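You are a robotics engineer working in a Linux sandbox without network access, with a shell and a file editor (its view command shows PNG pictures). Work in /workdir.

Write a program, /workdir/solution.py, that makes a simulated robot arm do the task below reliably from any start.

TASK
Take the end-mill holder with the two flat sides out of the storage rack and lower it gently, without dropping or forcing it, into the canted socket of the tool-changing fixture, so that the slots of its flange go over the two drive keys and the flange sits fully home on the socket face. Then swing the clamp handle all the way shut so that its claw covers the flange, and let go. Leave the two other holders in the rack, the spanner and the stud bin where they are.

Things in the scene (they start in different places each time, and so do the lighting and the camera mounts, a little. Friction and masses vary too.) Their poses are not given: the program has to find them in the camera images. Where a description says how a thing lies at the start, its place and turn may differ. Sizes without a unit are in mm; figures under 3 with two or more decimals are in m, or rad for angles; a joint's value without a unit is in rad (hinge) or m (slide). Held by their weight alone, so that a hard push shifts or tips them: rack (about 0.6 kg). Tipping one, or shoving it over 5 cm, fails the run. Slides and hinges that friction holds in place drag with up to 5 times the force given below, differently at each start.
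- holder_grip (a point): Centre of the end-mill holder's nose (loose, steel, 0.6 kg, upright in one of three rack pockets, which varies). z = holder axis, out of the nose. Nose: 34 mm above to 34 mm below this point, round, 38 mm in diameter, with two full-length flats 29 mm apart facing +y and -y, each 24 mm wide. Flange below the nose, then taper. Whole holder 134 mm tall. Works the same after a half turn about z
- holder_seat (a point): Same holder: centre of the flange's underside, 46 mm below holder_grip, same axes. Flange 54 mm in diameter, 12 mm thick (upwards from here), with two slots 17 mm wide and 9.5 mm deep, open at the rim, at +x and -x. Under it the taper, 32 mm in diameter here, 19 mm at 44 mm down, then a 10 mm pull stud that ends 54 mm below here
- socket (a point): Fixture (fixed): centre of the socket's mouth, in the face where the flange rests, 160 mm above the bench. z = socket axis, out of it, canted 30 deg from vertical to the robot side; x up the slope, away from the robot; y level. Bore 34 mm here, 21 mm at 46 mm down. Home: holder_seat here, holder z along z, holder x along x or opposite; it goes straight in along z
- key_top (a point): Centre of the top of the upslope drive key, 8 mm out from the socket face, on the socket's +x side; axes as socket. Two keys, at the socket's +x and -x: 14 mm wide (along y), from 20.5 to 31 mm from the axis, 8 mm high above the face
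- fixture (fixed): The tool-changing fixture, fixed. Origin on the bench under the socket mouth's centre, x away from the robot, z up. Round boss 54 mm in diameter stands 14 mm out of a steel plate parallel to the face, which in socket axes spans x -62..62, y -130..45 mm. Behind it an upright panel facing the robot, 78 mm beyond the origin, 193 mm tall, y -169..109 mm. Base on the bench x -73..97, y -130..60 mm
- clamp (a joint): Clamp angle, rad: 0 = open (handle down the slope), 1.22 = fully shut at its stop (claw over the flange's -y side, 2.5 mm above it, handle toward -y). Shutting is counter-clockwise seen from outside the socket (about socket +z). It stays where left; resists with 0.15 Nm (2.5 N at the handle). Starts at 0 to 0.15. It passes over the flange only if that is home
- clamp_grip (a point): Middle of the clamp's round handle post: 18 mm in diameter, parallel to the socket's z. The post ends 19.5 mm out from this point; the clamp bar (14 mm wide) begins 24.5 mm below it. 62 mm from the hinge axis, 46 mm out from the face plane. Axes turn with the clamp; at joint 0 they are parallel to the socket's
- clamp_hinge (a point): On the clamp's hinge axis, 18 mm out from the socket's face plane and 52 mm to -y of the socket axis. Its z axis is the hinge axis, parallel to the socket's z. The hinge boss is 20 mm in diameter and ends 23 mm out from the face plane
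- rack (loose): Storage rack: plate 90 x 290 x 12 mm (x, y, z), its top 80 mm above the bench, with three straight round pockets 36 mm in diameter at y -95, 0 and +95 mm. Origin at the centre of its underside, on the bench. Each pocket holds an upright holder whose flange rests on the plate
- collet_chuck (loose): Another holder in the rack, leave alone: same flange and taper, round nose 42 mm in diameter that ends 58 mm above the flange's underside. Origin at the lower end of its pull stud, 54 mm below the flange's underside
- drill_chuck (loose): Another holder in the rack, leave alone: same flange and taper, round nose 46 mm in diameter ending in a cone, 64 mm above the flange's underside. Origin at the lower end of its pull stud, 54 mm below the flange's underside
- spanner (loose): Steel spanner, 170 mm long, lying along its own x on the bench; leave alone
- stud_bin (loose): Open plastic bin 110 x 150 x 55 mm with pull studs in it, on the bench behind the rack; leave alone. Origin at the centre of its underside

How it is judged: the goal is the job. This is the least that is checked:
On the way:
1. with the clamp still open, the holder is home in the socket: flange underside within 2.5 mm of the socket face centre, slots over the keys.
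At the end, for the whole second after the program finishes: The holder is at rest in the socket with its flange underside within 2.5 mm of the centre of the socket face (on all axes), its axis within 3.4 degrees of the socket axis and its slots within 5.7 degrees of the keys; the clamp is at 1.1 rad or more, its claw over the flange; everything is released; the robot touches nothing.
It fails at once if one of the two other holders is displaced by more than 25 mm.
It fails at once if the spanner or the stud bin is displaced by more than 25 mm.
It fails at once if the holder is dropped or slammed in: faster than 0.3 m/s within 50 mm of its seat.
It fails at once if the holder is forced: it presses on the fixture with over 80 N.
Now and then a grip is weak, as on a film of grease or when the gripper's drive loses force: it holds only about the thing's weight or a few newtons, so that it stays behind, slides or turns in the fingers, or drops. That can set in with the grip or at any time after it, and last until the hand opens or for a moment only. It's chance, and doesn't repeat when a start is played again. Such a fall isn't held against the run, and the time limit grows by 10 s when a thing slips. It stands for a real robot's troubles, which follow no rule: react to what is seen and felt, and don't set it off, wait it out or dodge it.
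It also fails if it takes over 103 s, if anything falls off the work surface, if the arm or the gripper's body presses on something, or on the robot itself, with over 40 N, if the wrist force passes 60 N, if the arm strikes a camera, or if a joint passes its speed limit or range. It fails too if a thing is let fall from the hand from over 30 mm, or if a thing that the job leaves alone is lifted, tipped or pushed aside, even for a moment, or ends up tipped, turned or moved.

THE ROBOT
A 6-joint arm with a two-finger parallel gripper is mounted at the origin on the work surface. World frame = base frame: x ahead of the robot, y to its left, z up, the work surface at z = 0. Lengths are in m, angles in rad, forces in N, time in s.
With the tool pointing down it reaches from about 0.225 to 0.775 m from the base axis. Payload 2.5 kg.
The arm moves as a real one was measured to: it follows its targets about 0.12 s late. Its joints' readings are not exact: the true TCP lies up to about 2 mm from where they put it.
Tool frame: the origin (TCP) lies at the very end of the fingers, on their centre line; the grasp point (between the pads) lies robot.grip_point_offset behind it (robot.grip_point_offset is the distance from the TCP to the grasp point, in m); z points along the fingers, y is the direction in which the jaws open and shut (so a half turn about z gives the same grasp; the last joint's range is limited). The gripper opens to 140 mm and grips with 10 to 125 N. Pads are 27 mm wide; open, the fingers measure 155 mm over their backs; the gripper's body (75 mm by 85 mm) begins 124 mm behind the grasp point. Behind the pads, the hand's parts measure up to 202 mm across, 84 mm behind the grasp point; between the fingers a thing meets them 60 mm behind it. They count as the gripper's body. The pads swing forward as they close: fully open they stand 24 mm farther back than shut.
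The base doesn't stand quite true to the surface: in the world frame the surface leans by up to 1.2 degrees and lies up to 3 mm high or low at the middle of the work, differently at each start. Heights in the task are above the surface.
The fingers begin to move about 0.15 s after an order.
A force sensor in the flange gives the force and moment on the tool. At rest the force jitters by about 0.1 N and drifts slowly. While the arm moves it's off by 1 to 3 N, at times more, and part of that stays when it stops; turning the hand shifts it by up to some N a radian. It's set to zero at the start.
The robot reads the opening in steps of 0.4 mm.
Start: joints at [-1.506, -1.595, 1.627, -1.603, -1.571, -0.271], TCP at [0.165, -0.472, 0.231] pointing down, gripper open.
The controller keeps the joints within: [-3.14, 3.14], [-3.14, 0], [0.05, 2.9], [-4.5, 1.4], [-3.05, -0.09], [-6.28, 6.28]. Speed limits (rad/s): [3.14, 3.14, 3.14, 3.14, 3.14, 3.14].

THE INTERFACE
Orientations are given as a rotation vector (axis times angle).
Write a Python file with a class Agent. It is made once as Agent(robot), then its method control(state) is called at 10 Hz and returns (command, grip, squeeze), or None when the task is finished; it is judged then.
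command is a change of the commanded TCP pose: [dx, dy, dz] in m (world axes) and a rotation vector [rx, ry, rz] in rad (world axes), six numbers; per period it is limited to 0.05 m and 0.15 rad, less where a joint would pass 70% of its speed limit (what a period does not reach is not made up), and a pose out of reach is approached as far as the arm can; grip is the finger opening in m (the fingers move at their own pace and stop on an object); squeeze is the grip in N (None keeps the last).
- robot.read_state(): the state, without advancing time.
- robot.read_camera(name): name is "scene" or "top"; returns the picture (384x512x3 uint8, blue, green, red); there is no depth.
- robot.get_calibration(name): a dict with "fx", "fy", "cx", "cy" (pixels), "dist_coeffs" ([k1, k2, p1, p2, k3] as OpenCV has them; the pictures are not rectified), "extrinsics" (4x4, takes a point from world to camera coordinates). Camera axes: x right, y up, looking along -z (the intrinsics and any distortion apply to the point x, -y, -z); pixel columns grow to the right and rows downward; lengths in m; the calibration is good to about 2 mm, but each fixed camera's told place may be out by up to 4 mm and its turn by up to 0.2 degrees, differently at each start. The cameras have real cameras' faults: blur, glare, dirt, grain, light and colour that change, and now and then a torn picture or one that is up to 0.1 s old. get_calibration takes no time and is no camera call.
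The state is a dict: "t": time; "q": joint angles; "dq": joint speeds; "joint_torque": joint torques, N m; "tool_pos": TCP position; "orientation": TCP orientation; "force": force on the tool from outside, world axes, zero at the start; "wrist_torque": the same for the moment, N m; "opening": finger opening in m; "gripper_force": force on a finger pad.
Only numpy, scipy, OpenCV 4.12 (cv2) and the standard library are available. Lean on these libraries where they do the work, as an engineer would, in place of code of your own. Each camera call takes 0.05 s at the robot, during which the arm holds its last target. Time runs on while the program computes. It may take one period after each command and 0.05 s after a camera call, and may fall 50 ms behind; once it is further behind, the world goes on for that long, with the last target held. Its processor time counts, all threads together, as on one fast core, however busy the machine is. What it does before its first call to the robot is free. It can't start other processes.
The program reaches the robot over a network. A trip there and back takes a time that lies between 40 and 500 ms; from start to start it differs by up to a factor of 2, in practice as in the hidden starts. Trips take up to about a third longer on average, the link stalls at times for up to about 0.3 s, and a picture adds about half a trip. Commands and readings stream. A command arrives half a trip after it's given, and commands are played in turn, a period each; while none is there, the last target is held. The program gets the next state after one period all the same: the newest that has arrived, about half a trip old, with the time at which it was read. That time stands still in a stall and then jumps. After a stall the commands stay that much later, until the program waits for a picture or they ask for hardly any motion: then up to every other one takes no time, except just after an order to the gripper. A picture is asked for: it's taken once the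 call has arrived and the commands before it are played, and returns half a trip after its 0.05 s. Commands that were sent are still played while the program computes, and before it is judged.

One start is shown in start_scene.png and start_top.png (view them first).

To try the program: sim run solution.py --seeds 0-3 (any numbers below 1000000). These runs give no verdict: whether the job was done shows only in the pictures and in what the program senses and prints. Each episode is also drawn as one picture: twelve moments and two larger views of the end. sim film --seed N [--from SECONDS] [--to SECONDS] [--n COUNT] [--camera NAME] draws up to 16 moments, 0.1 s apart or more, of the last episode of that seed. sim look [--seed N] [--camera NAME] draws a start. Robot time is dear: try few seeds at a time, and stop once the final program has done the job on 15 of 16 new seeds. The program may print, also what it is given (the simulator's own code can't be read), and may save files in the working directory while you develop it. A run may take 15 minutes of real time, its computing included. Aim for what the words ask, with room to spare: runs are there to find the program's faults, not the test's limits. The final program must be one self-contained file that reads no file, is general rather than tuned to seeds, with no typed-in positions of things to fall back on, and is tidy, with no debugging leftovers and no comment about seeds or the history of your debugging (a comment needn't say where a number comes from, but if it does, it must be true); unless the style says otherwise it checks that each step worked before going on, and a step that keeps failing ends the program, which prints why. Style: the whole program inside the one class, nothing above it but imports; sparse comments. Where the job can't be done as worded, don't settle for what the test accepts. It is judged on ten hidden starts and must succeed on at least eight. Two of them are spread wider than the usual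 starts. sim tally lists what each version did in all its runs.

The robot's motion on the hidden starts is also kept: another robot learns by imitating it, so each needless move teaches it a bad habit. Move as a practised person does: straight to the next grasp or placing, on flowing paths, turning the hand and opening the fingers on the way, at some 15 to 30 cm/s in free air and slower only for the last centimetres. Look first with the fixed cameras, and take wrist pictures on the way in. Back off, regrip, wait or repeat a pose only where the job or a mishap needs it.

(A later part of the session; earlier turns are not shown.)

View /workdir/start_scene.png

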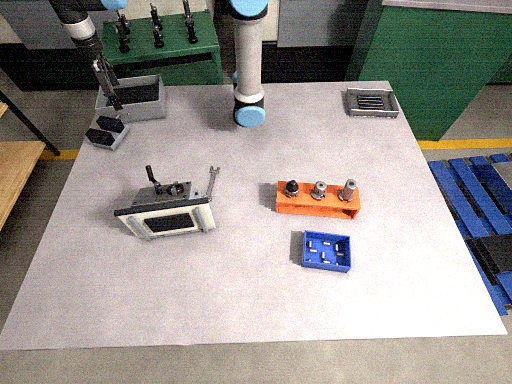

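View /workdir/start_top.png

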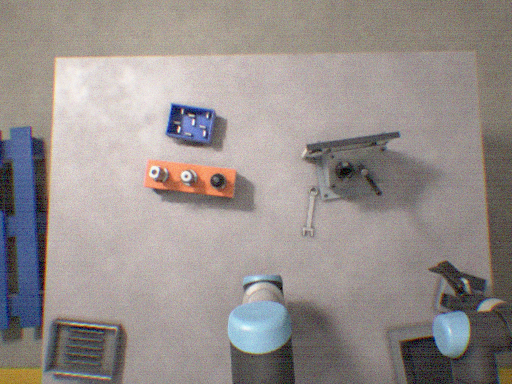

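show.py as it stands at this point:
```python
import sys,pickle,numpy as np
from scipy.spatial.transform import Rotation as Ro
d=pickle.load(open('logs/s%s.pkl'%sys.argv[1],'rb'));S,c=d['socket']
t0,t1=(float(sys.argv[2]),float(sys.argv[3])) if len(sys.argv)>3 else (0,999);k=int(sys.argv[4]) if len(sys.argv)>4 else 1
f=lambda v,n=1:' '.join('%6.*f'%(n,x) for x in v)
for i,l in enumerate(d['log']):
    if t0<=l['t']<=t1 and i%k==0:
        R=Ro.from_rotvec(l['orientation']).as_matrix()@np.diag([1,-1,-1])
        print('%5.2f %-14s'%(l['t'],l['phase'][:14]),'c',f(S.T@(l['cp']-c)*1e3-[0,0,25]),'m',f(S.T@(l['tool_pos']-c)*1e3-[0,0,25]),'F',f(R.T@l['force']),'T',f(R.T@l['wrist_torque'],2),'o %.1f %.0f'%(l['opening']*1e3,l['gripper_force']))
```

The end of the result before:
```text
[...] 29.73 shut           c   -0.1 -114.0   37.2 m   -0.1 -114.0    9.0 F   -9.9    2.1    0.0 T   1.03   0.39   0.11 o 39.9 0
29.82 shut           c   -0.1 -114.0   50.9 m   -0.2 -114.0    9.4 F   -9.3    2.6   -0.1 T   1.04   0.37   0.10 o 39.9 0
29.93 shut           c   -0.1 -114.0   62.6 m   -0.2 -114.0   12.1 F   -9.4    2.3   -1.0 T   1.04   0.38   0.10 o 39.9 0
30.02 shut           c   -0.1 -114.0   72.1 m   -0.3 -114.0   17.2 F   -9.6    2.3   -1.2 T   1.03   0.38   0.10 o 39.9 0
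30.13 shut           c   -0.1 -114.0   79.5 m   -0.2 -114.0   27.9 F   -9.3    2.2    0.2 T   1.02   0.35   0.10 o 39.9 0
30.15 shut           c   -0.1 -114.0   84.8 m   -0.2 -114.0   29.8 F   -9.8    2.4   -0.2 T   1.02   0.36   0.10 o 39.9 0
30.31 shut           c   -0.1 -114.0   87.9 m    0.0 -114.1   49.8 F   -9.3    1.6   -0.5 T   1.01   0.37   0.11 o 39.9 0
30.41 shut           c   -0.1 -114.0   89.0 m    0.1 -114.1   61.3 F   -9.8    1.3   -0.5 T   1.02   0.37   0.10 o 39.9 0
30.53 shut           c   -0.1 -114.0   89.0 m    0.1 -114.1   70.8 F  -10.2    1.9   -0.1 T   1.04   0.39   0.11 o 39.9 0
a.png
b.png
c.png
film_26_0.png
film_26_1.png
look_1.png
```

View /workdir/pics/film_26_0.png

```bash
cd /workdir; python3 show.py 0 15 18.6 2;  python3 show.py 1 7 33 3
```

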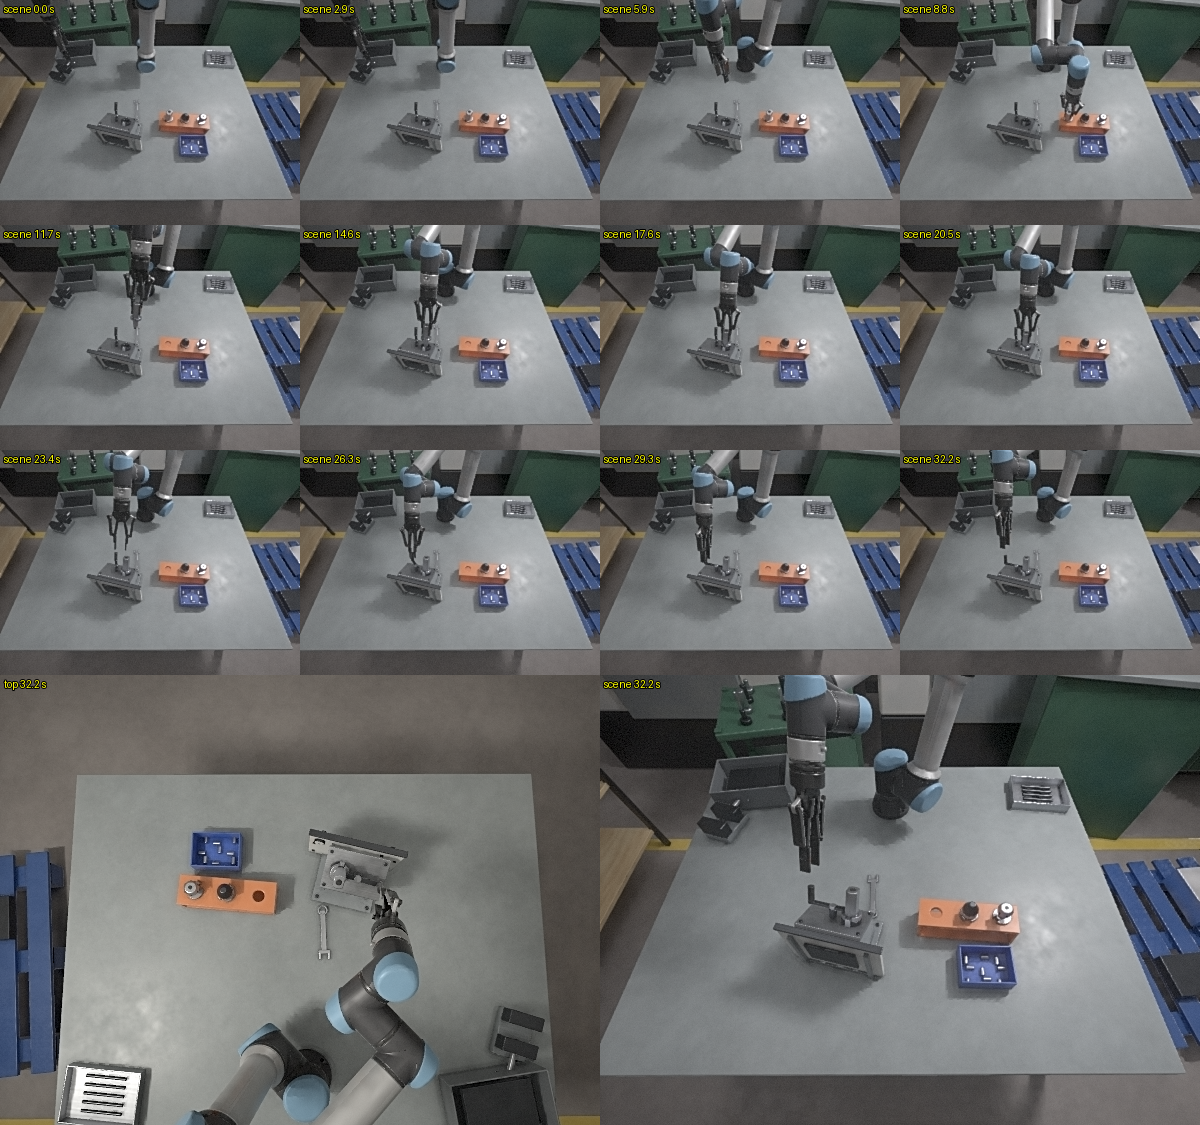

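```text
15.23 ins            c   -0.0   -0.0   27.0 m   -1.0    0.0   31.4 F   -7.3   -3.0   -5.5 T  -0.11   2.22   0.04 o 28.3 39
15.41 ins            c   -0.0    0.0   25.0 m   -1.0    0.1   29.6 F   -7.5   -3.0   -5.4 T  -0.12   2.23   0.03 o 28.3 39
15.62 ins            c   -0.0    0.0   23.0 m   -1.0    0.0   27.5 F   -7.0   -2.4   -6.0 T  -0.11   2.21   0.03 o 28.3 39
15.82 ins            c   -0.0    0.0   21.0 m   -1.0    0.1   25.5 F   -7.7   -2.4   -5.9 T  -0.11   2.22   0.03 o 28.3 39
16.02 ins            c   -0.0    0.0   19.0 m   -1.0    0.0   23.6 F   -7.8   -2.2   -5.5 T  -0.09   2.22   0.04 o 28.3 39
16.23 ins            c    0.0    0.0   17.0 m   -1.1    0.0   21.4 F   -7.5   -2.3   -5.4 T  -0.09   2.22   0.03 o 28.3 39
16.40 ins            c    0.0    0.0   15.0 m   -1.0    0.1   19.7 F   -8.1   -3.0   -5.2 T  -0.10   2.24   0.04 o 28.3 39
16.62 ins            c    0.0    0.0   13.0 m   -1.0    0.0   17.6 F   -7.6   -2.5   -5.6 T  -0.10   2.22   0.04 o 28.3 39
16.80 ins            c    0.0    0.0   11.6 m   -1.0    0.0   15.7 F   -7.6   -2.3   -5.8 T  -0.10   2.23   0.04 o 28.3 39
17.02 ins            c    0.0    0.0   10.8 m   -1.0    0.1   13.5 F   -7.2   -2.8   -5.2 T  -0.11   2.16   0.03 o 28.3 39
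17.22 ins            c    0.0    0.0   10.0 m   -0.9    0.1   11.7 F   -6.9   -2.6   -5.5 T  -0.10   1.94   0.04 o 28.3 39
17.43 ins            c   -0.0    0.0    9.2 m   -0.9    0.0   10.7 F   -6.7   -3.0   -5.4 T  -0.12   1.85   0.04 o 28.3 39
17.63 ins            c   -0.0    0.0    8.4 m   -0.8    0.1    9.9 F   -7.0   -3.0   -5.8 T  -0.13   1.78   0.04 o 28.3 39
17.81 ins            c   -0.0    0.0    7.6 m   -0.7    0.0    9.2 F   -6.8   -2.7   -5.3 T  -0.10   1.68   0.04 o 28.3 39
18.03 ins            c   -0.0   -0.0    6.8 m   -0.7    0.0    8.4 F   -5.7   -2.6   -4.9 T  -0.10   1.55   0.03 o 28.3 39
18.21 ins            c   -0.0   -0.0    6.0 m   -0.6    0.1    7.7 F   -6.1   -2.6   -5.0 T  -0.10   1.47   0.04 o 28.3 39
18.38 ins            c   -0.0   -0.0    5.2 m   -0.6    0.0    7.0 F   -5.4   -2.7   -4.8 T  -0.11   1.38   0.04 o 28.3 40
 7.20 reach          c -104.0  322.9   36.5 m  -63.6  270.5  124.8 F   -0.6    3.3    0.9 T   0.10  -0.01   0.05 o 60.1 0
 7.43 reach          c -122.9  322.9    3.7 m  -73.9  313.9   91.0 F    0.3    4.3    0.5 T   0.18   0.00   0.05 o 60.1 0
 7.78 reach          c -131.0  322.9  -10.3 m -105.1  322.9   34.4 F    0.5    2.8    0.6 T   0.03  -0.02   0.05 o 60.1 0
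 8.09 close          c -132.1  322.9  -12.2 m -124.1  322.9    1.6 F    0.2    3.2    0.2 T   0.03  -0.02   0.06 o 60.1 0
 8.38 close          c -132.1  322.9  -12.2 m -131.3  322.9  -10.7 F    0.2    3.0    0.6 T   0.02  -0.02   0.05 o 60.1 0
 8.68 close          c -132.1  322.9  -12.2 m -131.8  323.0  -12.1 F    0.3    3.1    4.1 T  -0.14  -0.01   0.05 o 28.3 40
 8.97 close          c -132.1  322.9  -12.2 m -131.8  323.0  -12.1 F    0.6    3.1    2.0 T   0.04  -0.14   0.04 o 28.3 34
 9.30 close          c -132.1  322.9  -12.2 m -131.8  323.0  -12.1 F    0.7    3.6    2.6 T   0.11  -0.18   0.04 o 28.7 27
 9.59 close          c -132.1  322.9  -12.2 m -131.8  323.0  -12.2 F    0.7    3.6    2.5 T   0.10  -0.17   0.04 o 28.7 27
 9.89 close          c -132.1  322.9  -12.2 m -131.8  323.0  -12.1 F    0.9    3.6    2.6 T   0.10  -0.18   0.04 o 28.7 27
10.19 carry          c -123.3  322.9    3.0 m -131.8  323.0  -12.1 F    0.6    3.7    2.4 T   0.10  -0.17   0.05 o 28.7 27
10.48 carry          c  -97.0  322.9   48.7 m -131.7  322.9  -11.3 F    0.8    4.1   -1.9 T   0.22  -0.10   0.07 o 28.7 26
10.78 carry          c  -56.6  322.9  118.6 m -121.8  323.0    5.9 F   -0.4    4.3   -2.4 T   0.27  -0.02   0.05 o 28.3 25
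11.06 carry          c  -23.7  277.1  168.2 m  -95.9  323.0   49.9 F   -0.9    2.8   -0.1 T   0.03  -0.01   0.06 o 0.7 0
11.39 carry          c  -16.3  194.5  167.8 m  -51.0  320.7  126.4 F    1.0    4.2   -0.7 T   0.22   0.04   0.05 o 0.0 0
11.68 carry          c   -9.4  111.8  166.6 m  -23.3  271.1  166.4 F    0.0    3.0    0.3 T   0.05   0.20   0.06 o 0.0 0
11.98 carry          c   -2.8   33.2  162.1 m  -15.1  186.8  167.7 F    0.7    2.4    0.5 T  -0.00   0.53   0.05 o 0.0 0
12.27 carry          c   -0.0    0.2  117.4 m   -8.9  108.8  166.5 F   -0.5    4.8    0.8 T  -0.02   0.76   0.05 o 0.0 0
12.58 carry          c    0.0    0.0   78.8 m   -2.1   28.9  157.7 F   -0.1    3.8    2.2 T  -0.13   0.93   0.06 o 0.0 0
12.90 carry          c   -0.0    0.0   61.9 m    0.1    0.4  110.9 F    1.1    4.2    0.8 T  -0.03   0.92   0.05 o 0.0 0
13.13 hover          c    0.0    0.0   60.0 m   -0.0   -0.0   81.6 F    0.5    4.1    2.4 T   0.01   0.92   0.05 o 0.0 0
13.48 hover          c    0.0    0.0   60.0 m   -0.1    0.0   61.6 F   -0.0    3.7    1.9 T   0.01   0.92   0.05 o 0.0 0
13.80 hover          c    0.0    0.0   60.0 m    0.0    0.0   60.0 F   -0.1    4.0    1.7 T   0.01   0.93   0.06 o 0.0 0
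14.06 ins            c    0.0    0.0   58.0 m    0.0    0.0   60.0 F   -0.2    4.1    1.3 T   0.01   0.93   0.06 o 0.0 0
14.35 ins            c    0.0   -0.0   52.0 m    0.0    0.0   60.0 F   -0.0    3.9    1.6 T   0.01   0.92   0.05 o 0.0 0
14.67 ins            c    0.0   -0.0   46.0 m    0.0   -0.0   57.7 F   -0.0    3.9    1.8 T   0.01   0.92   0.05 o 0.0 0
14.97 ins            c    0.0   -0.0   40.0 m    0.0    0.0   51.8 F   -0.2    3.5    2.2 T   0.01   0.92   0.05 o 0.0 0
15.28 ins            c    0.0   -0.0   34.0 m    0.0    0.0   45.6 F   -0.8    4.0    1.5 T   0.01   0.93   0.05 o 0.0 0
15.53 ins            c    0.0   -0.0   31.0 m    0.0   -0.0   40.4 F   -0.4    3.7    1.6 T   0.01   0.93   0.05 o 0.0 0
15.88 ins            c    0.0   -0.0   28.0 m   -0.0   -0.0   33.9 F   -0.7    3.6    2.0 T   0.01   0.92   0.05 o 0.0 0
16.18 ins            c    0.0   -0.0   25.0 m    0.0   -0.0   30.7 F   -0.5    3.6    2.2 T   0.01   0.92   0.04 o 0.0 0
16.50 ins            c    0.0   -0.0   22.0 m   -0.0   -0.0   27.5 F   -0.3    3.4    1.9 T   0.01   0.92   0.05 o 0.0 0
16.80 ins            c    0.0   -0.0   19.0 m    0.0   -0.0   24.6 F   -0.3    3.4    2.1 T   0.01   0.91   0.04 o 0.0 0
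17.07 ins            c    0.0   -0.0   16.0 m   -0.0   -0.0   21.9 F   -0.5    3.5    2.0 T   0.01   0.92   0.05 o 0.0 0
17.40 ins            c    0.0   -0.0   13.0 m    0.0    0.0   18.6 F   -0.1    3.5    1.7 T   0.02   0.92   0.05 o 0.0 0
17.69 ins            c    0.0   -0.0   11.2 m   -0.0   -0.0   15.6 F   -0.4    4.1    1.5 T   0.02   0.93   0.06 o 0.0 0
17.99 ins            c    0.0   -0.0   10.0 m   -0.0   -0.0   12.6 F   -0.5    3.9    1.9 T   0.01   0.92   0.05 o 0.0 0
18.27 ins            c    0.0   -0.0    8.8 m    0.0    0.0   11.2 F    0.1    3.4    1.9 T   0.01   0.92   0.05 o 0.0 0
18.59 ins            c    0.0   -0.0    7.6 m    0.0   -0.0    9.9 F   -0.3    3.5    2.0 T   0.01   0.92   0.04 o 0.0 0
18.90 ins            c    0.0   -0.0    6.4 m    0.0    0.0    8.6 F    0.2    3.1    2.0 T   0.00   0.93   0.04 o 0.0 0
19.19 ins            c    0.0   -0.0    5.2 m   -0.0    0.0    7.4 F    0.1    3.2    1.9 T   0.00   0.92   0.04 o 0.0 0
19.49 ins            c    0.0   -0.0    4.0 m   -0.0   -0.0    6.3 F    0.4    3.1    1.7 T   0.01   0.92   0.04 o 0.0 0
19.79 ins            c    0.0   -0.0    2.8 m    0.0    0.0    5.1 F   -0.2    3.1    1.6 T   0.01   0.92   0.04 o 0.0 0
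20.10 ins            c    0.0   -0.0    1.6 m   -0.0    0.0    3.8 F   -0.6    3.2    1.4 T   0.01   0.93   0.04 o 0.0 0
20.34 ins            c    0.0   -0.0    0.4 m   -0.0    0.0    2.8 F   -0.4    3.6    1.6 T   0.01   0.93   0.04 o 0.0 0
20.70 ins            c    0.0   -0.0   -0.8 m    0.0   -0.0    1.4 F    0.3    3.2    2.1 T  -0.00   0.92   0.04 o 0.0 0
20.99 ins            c    0.0   -0.0   -2.0 m   -0.0    0.0    0.3 F    0.0    3.3    1.6 T   0.01   0.92   0.05 o 0.0 0
21.27 ins            c    0.0   -0.0   -3.2 m   -0.0    0.0   -0.9 F    0.2    3.4    1.4 T   0.01   0.93   0.05 o 0.0 0
21.60 ins            c    0.0   -0.0   -4.4 m   -0.0    0.0   -2.2 F   -0.0    3.4    1.9 T   0.01   0.92   0.05 o 0.0 0
21.88 ins            c    0.0    0.0   -5.6 m    0.0    0.0   -3.3 F    0.1    3.6    2.0 T   0.01   0.92   0.05 o 0.0 0
22.18 ins            c    0.0    0.0   -6.8 m    0.0   -0.0   -4.5 F   -0.3    3.7    1.8 T   0.01   0.92   0.06 o 0.0 0
22.47 ins            c    0.0    0.0   -8.0 m    0.0   -0.0   -5.6 F   -0.1    3.6    2.3 T   0.02   0.92   0.05 o 0.0 0
22.73 seated         c    0.0    0.0   -8.0 m    0.0    0.0   -6.7 F   -0.2    3.6    2.0 T   0.01   0.92   0.05 o 0.0 0
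23.09 seated         c    0.0    0.0   -8.0 m    0.0   -0.0   -7.9 F   -0.2    4.2    2.4 T   0.01   0.90   0.06 o 0.0 0
23.39 seated         c    0.0    0.0   -8.0 m    0.0   -0.0   -8.0 F    0.0    4.1    2.4 T   0.01   0.91   0.06 o 0.0 0
23.66 open           c    0.0    0.0   -8.0 m   -0.0    0.0   -8.0 F    0.1    3.8    2.3 T   0.02   0.91   0.06 o 0.0 0
23.98 open           c    0.0    0.0   -8.0 m    0.0    0.0   -8.0 F   -0.1    4.3    2.4 T   0.01   0.91   0.06 o 0.0 0
24.25 open           c    0.0    0.0   -8.0 m   -0.0    0.0   -8.0 F    0.1    4.3    2.5 T   0.02   0.92   0.05 o 36.9 0
24.57 toclamp        c    0.0    0.0   -6.0 m   -0.0   -0.0   -8.0 F   -0.0    4.0    2.4 T   0.01   0.92   0.06 o 45.1 0
24.87 toclamp        c    0.0    0.0   23.8 m   -0.0    0.0   -8.0 F    0.0    4.3    2.4 T   0.01   0.91   0.06 o 45.1 0
25.19 toclamp        c  -17.9  -26.1   72.8 m   -0.2    0.0   -3.3 F    0.3    3.6    0.9 T   0.01   0.92   0.05 o 45.1 0
25.50 toclamp        c  -50.9  -74.0   65.6 m   -0.3   -0.7   32.2 F   -0.1    4.3    0.1 T   0.14   0.86   0.05 o 45.1 0
25.80 toclamp        c  -55.2  -80.3   28.1 m  -23.0  -34.3   72.7 F   -0.2    4.8    2.4 T   0.22   0.90   0.07 o 45.1 0
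26.09 toclamp        c  -55.2  -80.3   10.2 m  -50.3  -74.0   59.5 F    1.6    4.2    1.4 T   0.33   0.97   0.08 o 45.1 0
26.38 close2         c  -55.2  -80.3    9.0 m  -54.2  -79.1   26.0 F    0.9    4.9    1.6 T   0.41   0.83   0.08 o 45.1 0
26.66 close2         c  -55.2  -80.3    9.0 m  -54.4  -79.0   10.5 F    1.6    4.5    1.8 T   0.41   0.82   0.08 o 45.1 0
26.98 close2         c  -55.2  -80.3    9.0 m  -54.2  -79.6    9.0 F   -1.2    1.5    4.8 T  -0.66   1.58  -0.00 o 17.2 19
27.28 close2         c  -55.2  -80.3    9.0 m  -54.1  -79.6    9.0 F   -1.4    1.5    4.7 T  -0.63   1.58  -0.00 o 17.2 19
27.57 swing          c  -53.8  -82.8    9.0 m  -54.1  -79.6    9.0 F   -1.5    1.6    4.7 T  -0.62   1.57  -0.01 o 17.2 19
27.88 swing          c  -49.1  -89.8    9.0 m  -54.2  -79.6    9.0 F   -1.5    1.7    4.6 T  -0.62   1.58  -0.00 o 17.2 19
28.19 swing          c  -43.5  -96.2    9.0 m  -52.2  -83.4    8.9 F   -3.7   10.1   13.0 T   1.91   2.57  -0.17 o 17.2 20
28.48 swing          c  -37.1 -101.7    9.0 m  -47.7  -90.1    8.9 F   -3.7    9.3   13.8 T   2.00   2.82  -0.18 o 17.2 20
28.79 swing          c  -29.9 -106.3    9.0 m  -41.6  -96.8    8.9 F   -4.2    9.3   13.6 T   2.09   3.06  -0.19 o 17.2 20
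29.07 swing          c  -22.2 -109.9    9.0 m  -35.8 -101.8    8.9 F   -4.8   10.1   13.1 T   2.39   3.19  -0.14 o 17.2 20
29.37 swing          c  -14.1 -112.4    9.0 m  -29.0 -106.3    8.9 F   -4.6   11.2   12.6 T   2.64   3.34  -0.12 o 17.2 20
29.67 swing          c   -5.8 -113.7    9.0 m  -21.3 -110.0    8.9 F   -4.8   10.4   10.8 T   2.85   3.54  -0.10 o 17.2 20
29.99 shut           c   -0.1 -114.0    9.0 m  -12.6 -112.8    8.9 F   -5.5   11.7    9.9 T   3.18   3.72  -0.04 o 17.2 19
30.28 shut           c   -0.1 -114.0    9.0 m   -4.4 -114.1    8.9 F   -7.0   11.8    7.9 T   3.29   4.01  -0.02 o 17.2 19
30.57 shut           c   -0.1 -114.0    9.0 m   -0.0 -114.5    9.0 F   -6.4   11.0    6.9 T   3.28   4.03  -0.02 o 17.2 19
30.88 shut           c   -0.1 -114.0    9.0 m    0.1 -114.5    9.0 F   -6.1   11.0    7.1 T   3.23   3.95  -0.02 o 17.2 19
31.18 shut           c   -0.1 -114.0    9.0 m    0.1 -114.5    9.0 F   -5.9   11.2    6.9 T   3.24   3.95  -0.02 o 17.2 19
31.49 shut           c   -0.1 -114.0    9.0 m    0.1 -114.5    9.0 F   -6.2   11.4    7.1 T   3.23   3.95  -0.02 o 17.2 19
31.80 shut           c   -0.1 -114.0   10.8 m    0.8 -112.7    8.7 F    5.9    5.3    2.0 T   0.97  -0.02   0.11 o 39.9 0
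32.08 shut           c   -0.1 -114.0   37.2 m    0.8 -112.7    8.7 F    5.8    5.2    2.0 T   0.96  -0.02   0.10 o 39.9 0
32.37 shut           c   -0.1 -114.0   72.1 m    0.7 -112.7   11.8 F    6.2    4.9    1.2 T   0.97  -0.01   0.09 o 39.9 0
32.67 shut           c   -0.1 -114.0   87.9 m    0.8 -112.8   38.8 F    5.9    4.5    1.3 T   0.96  -0.02   0.09 o 39.9 0
```

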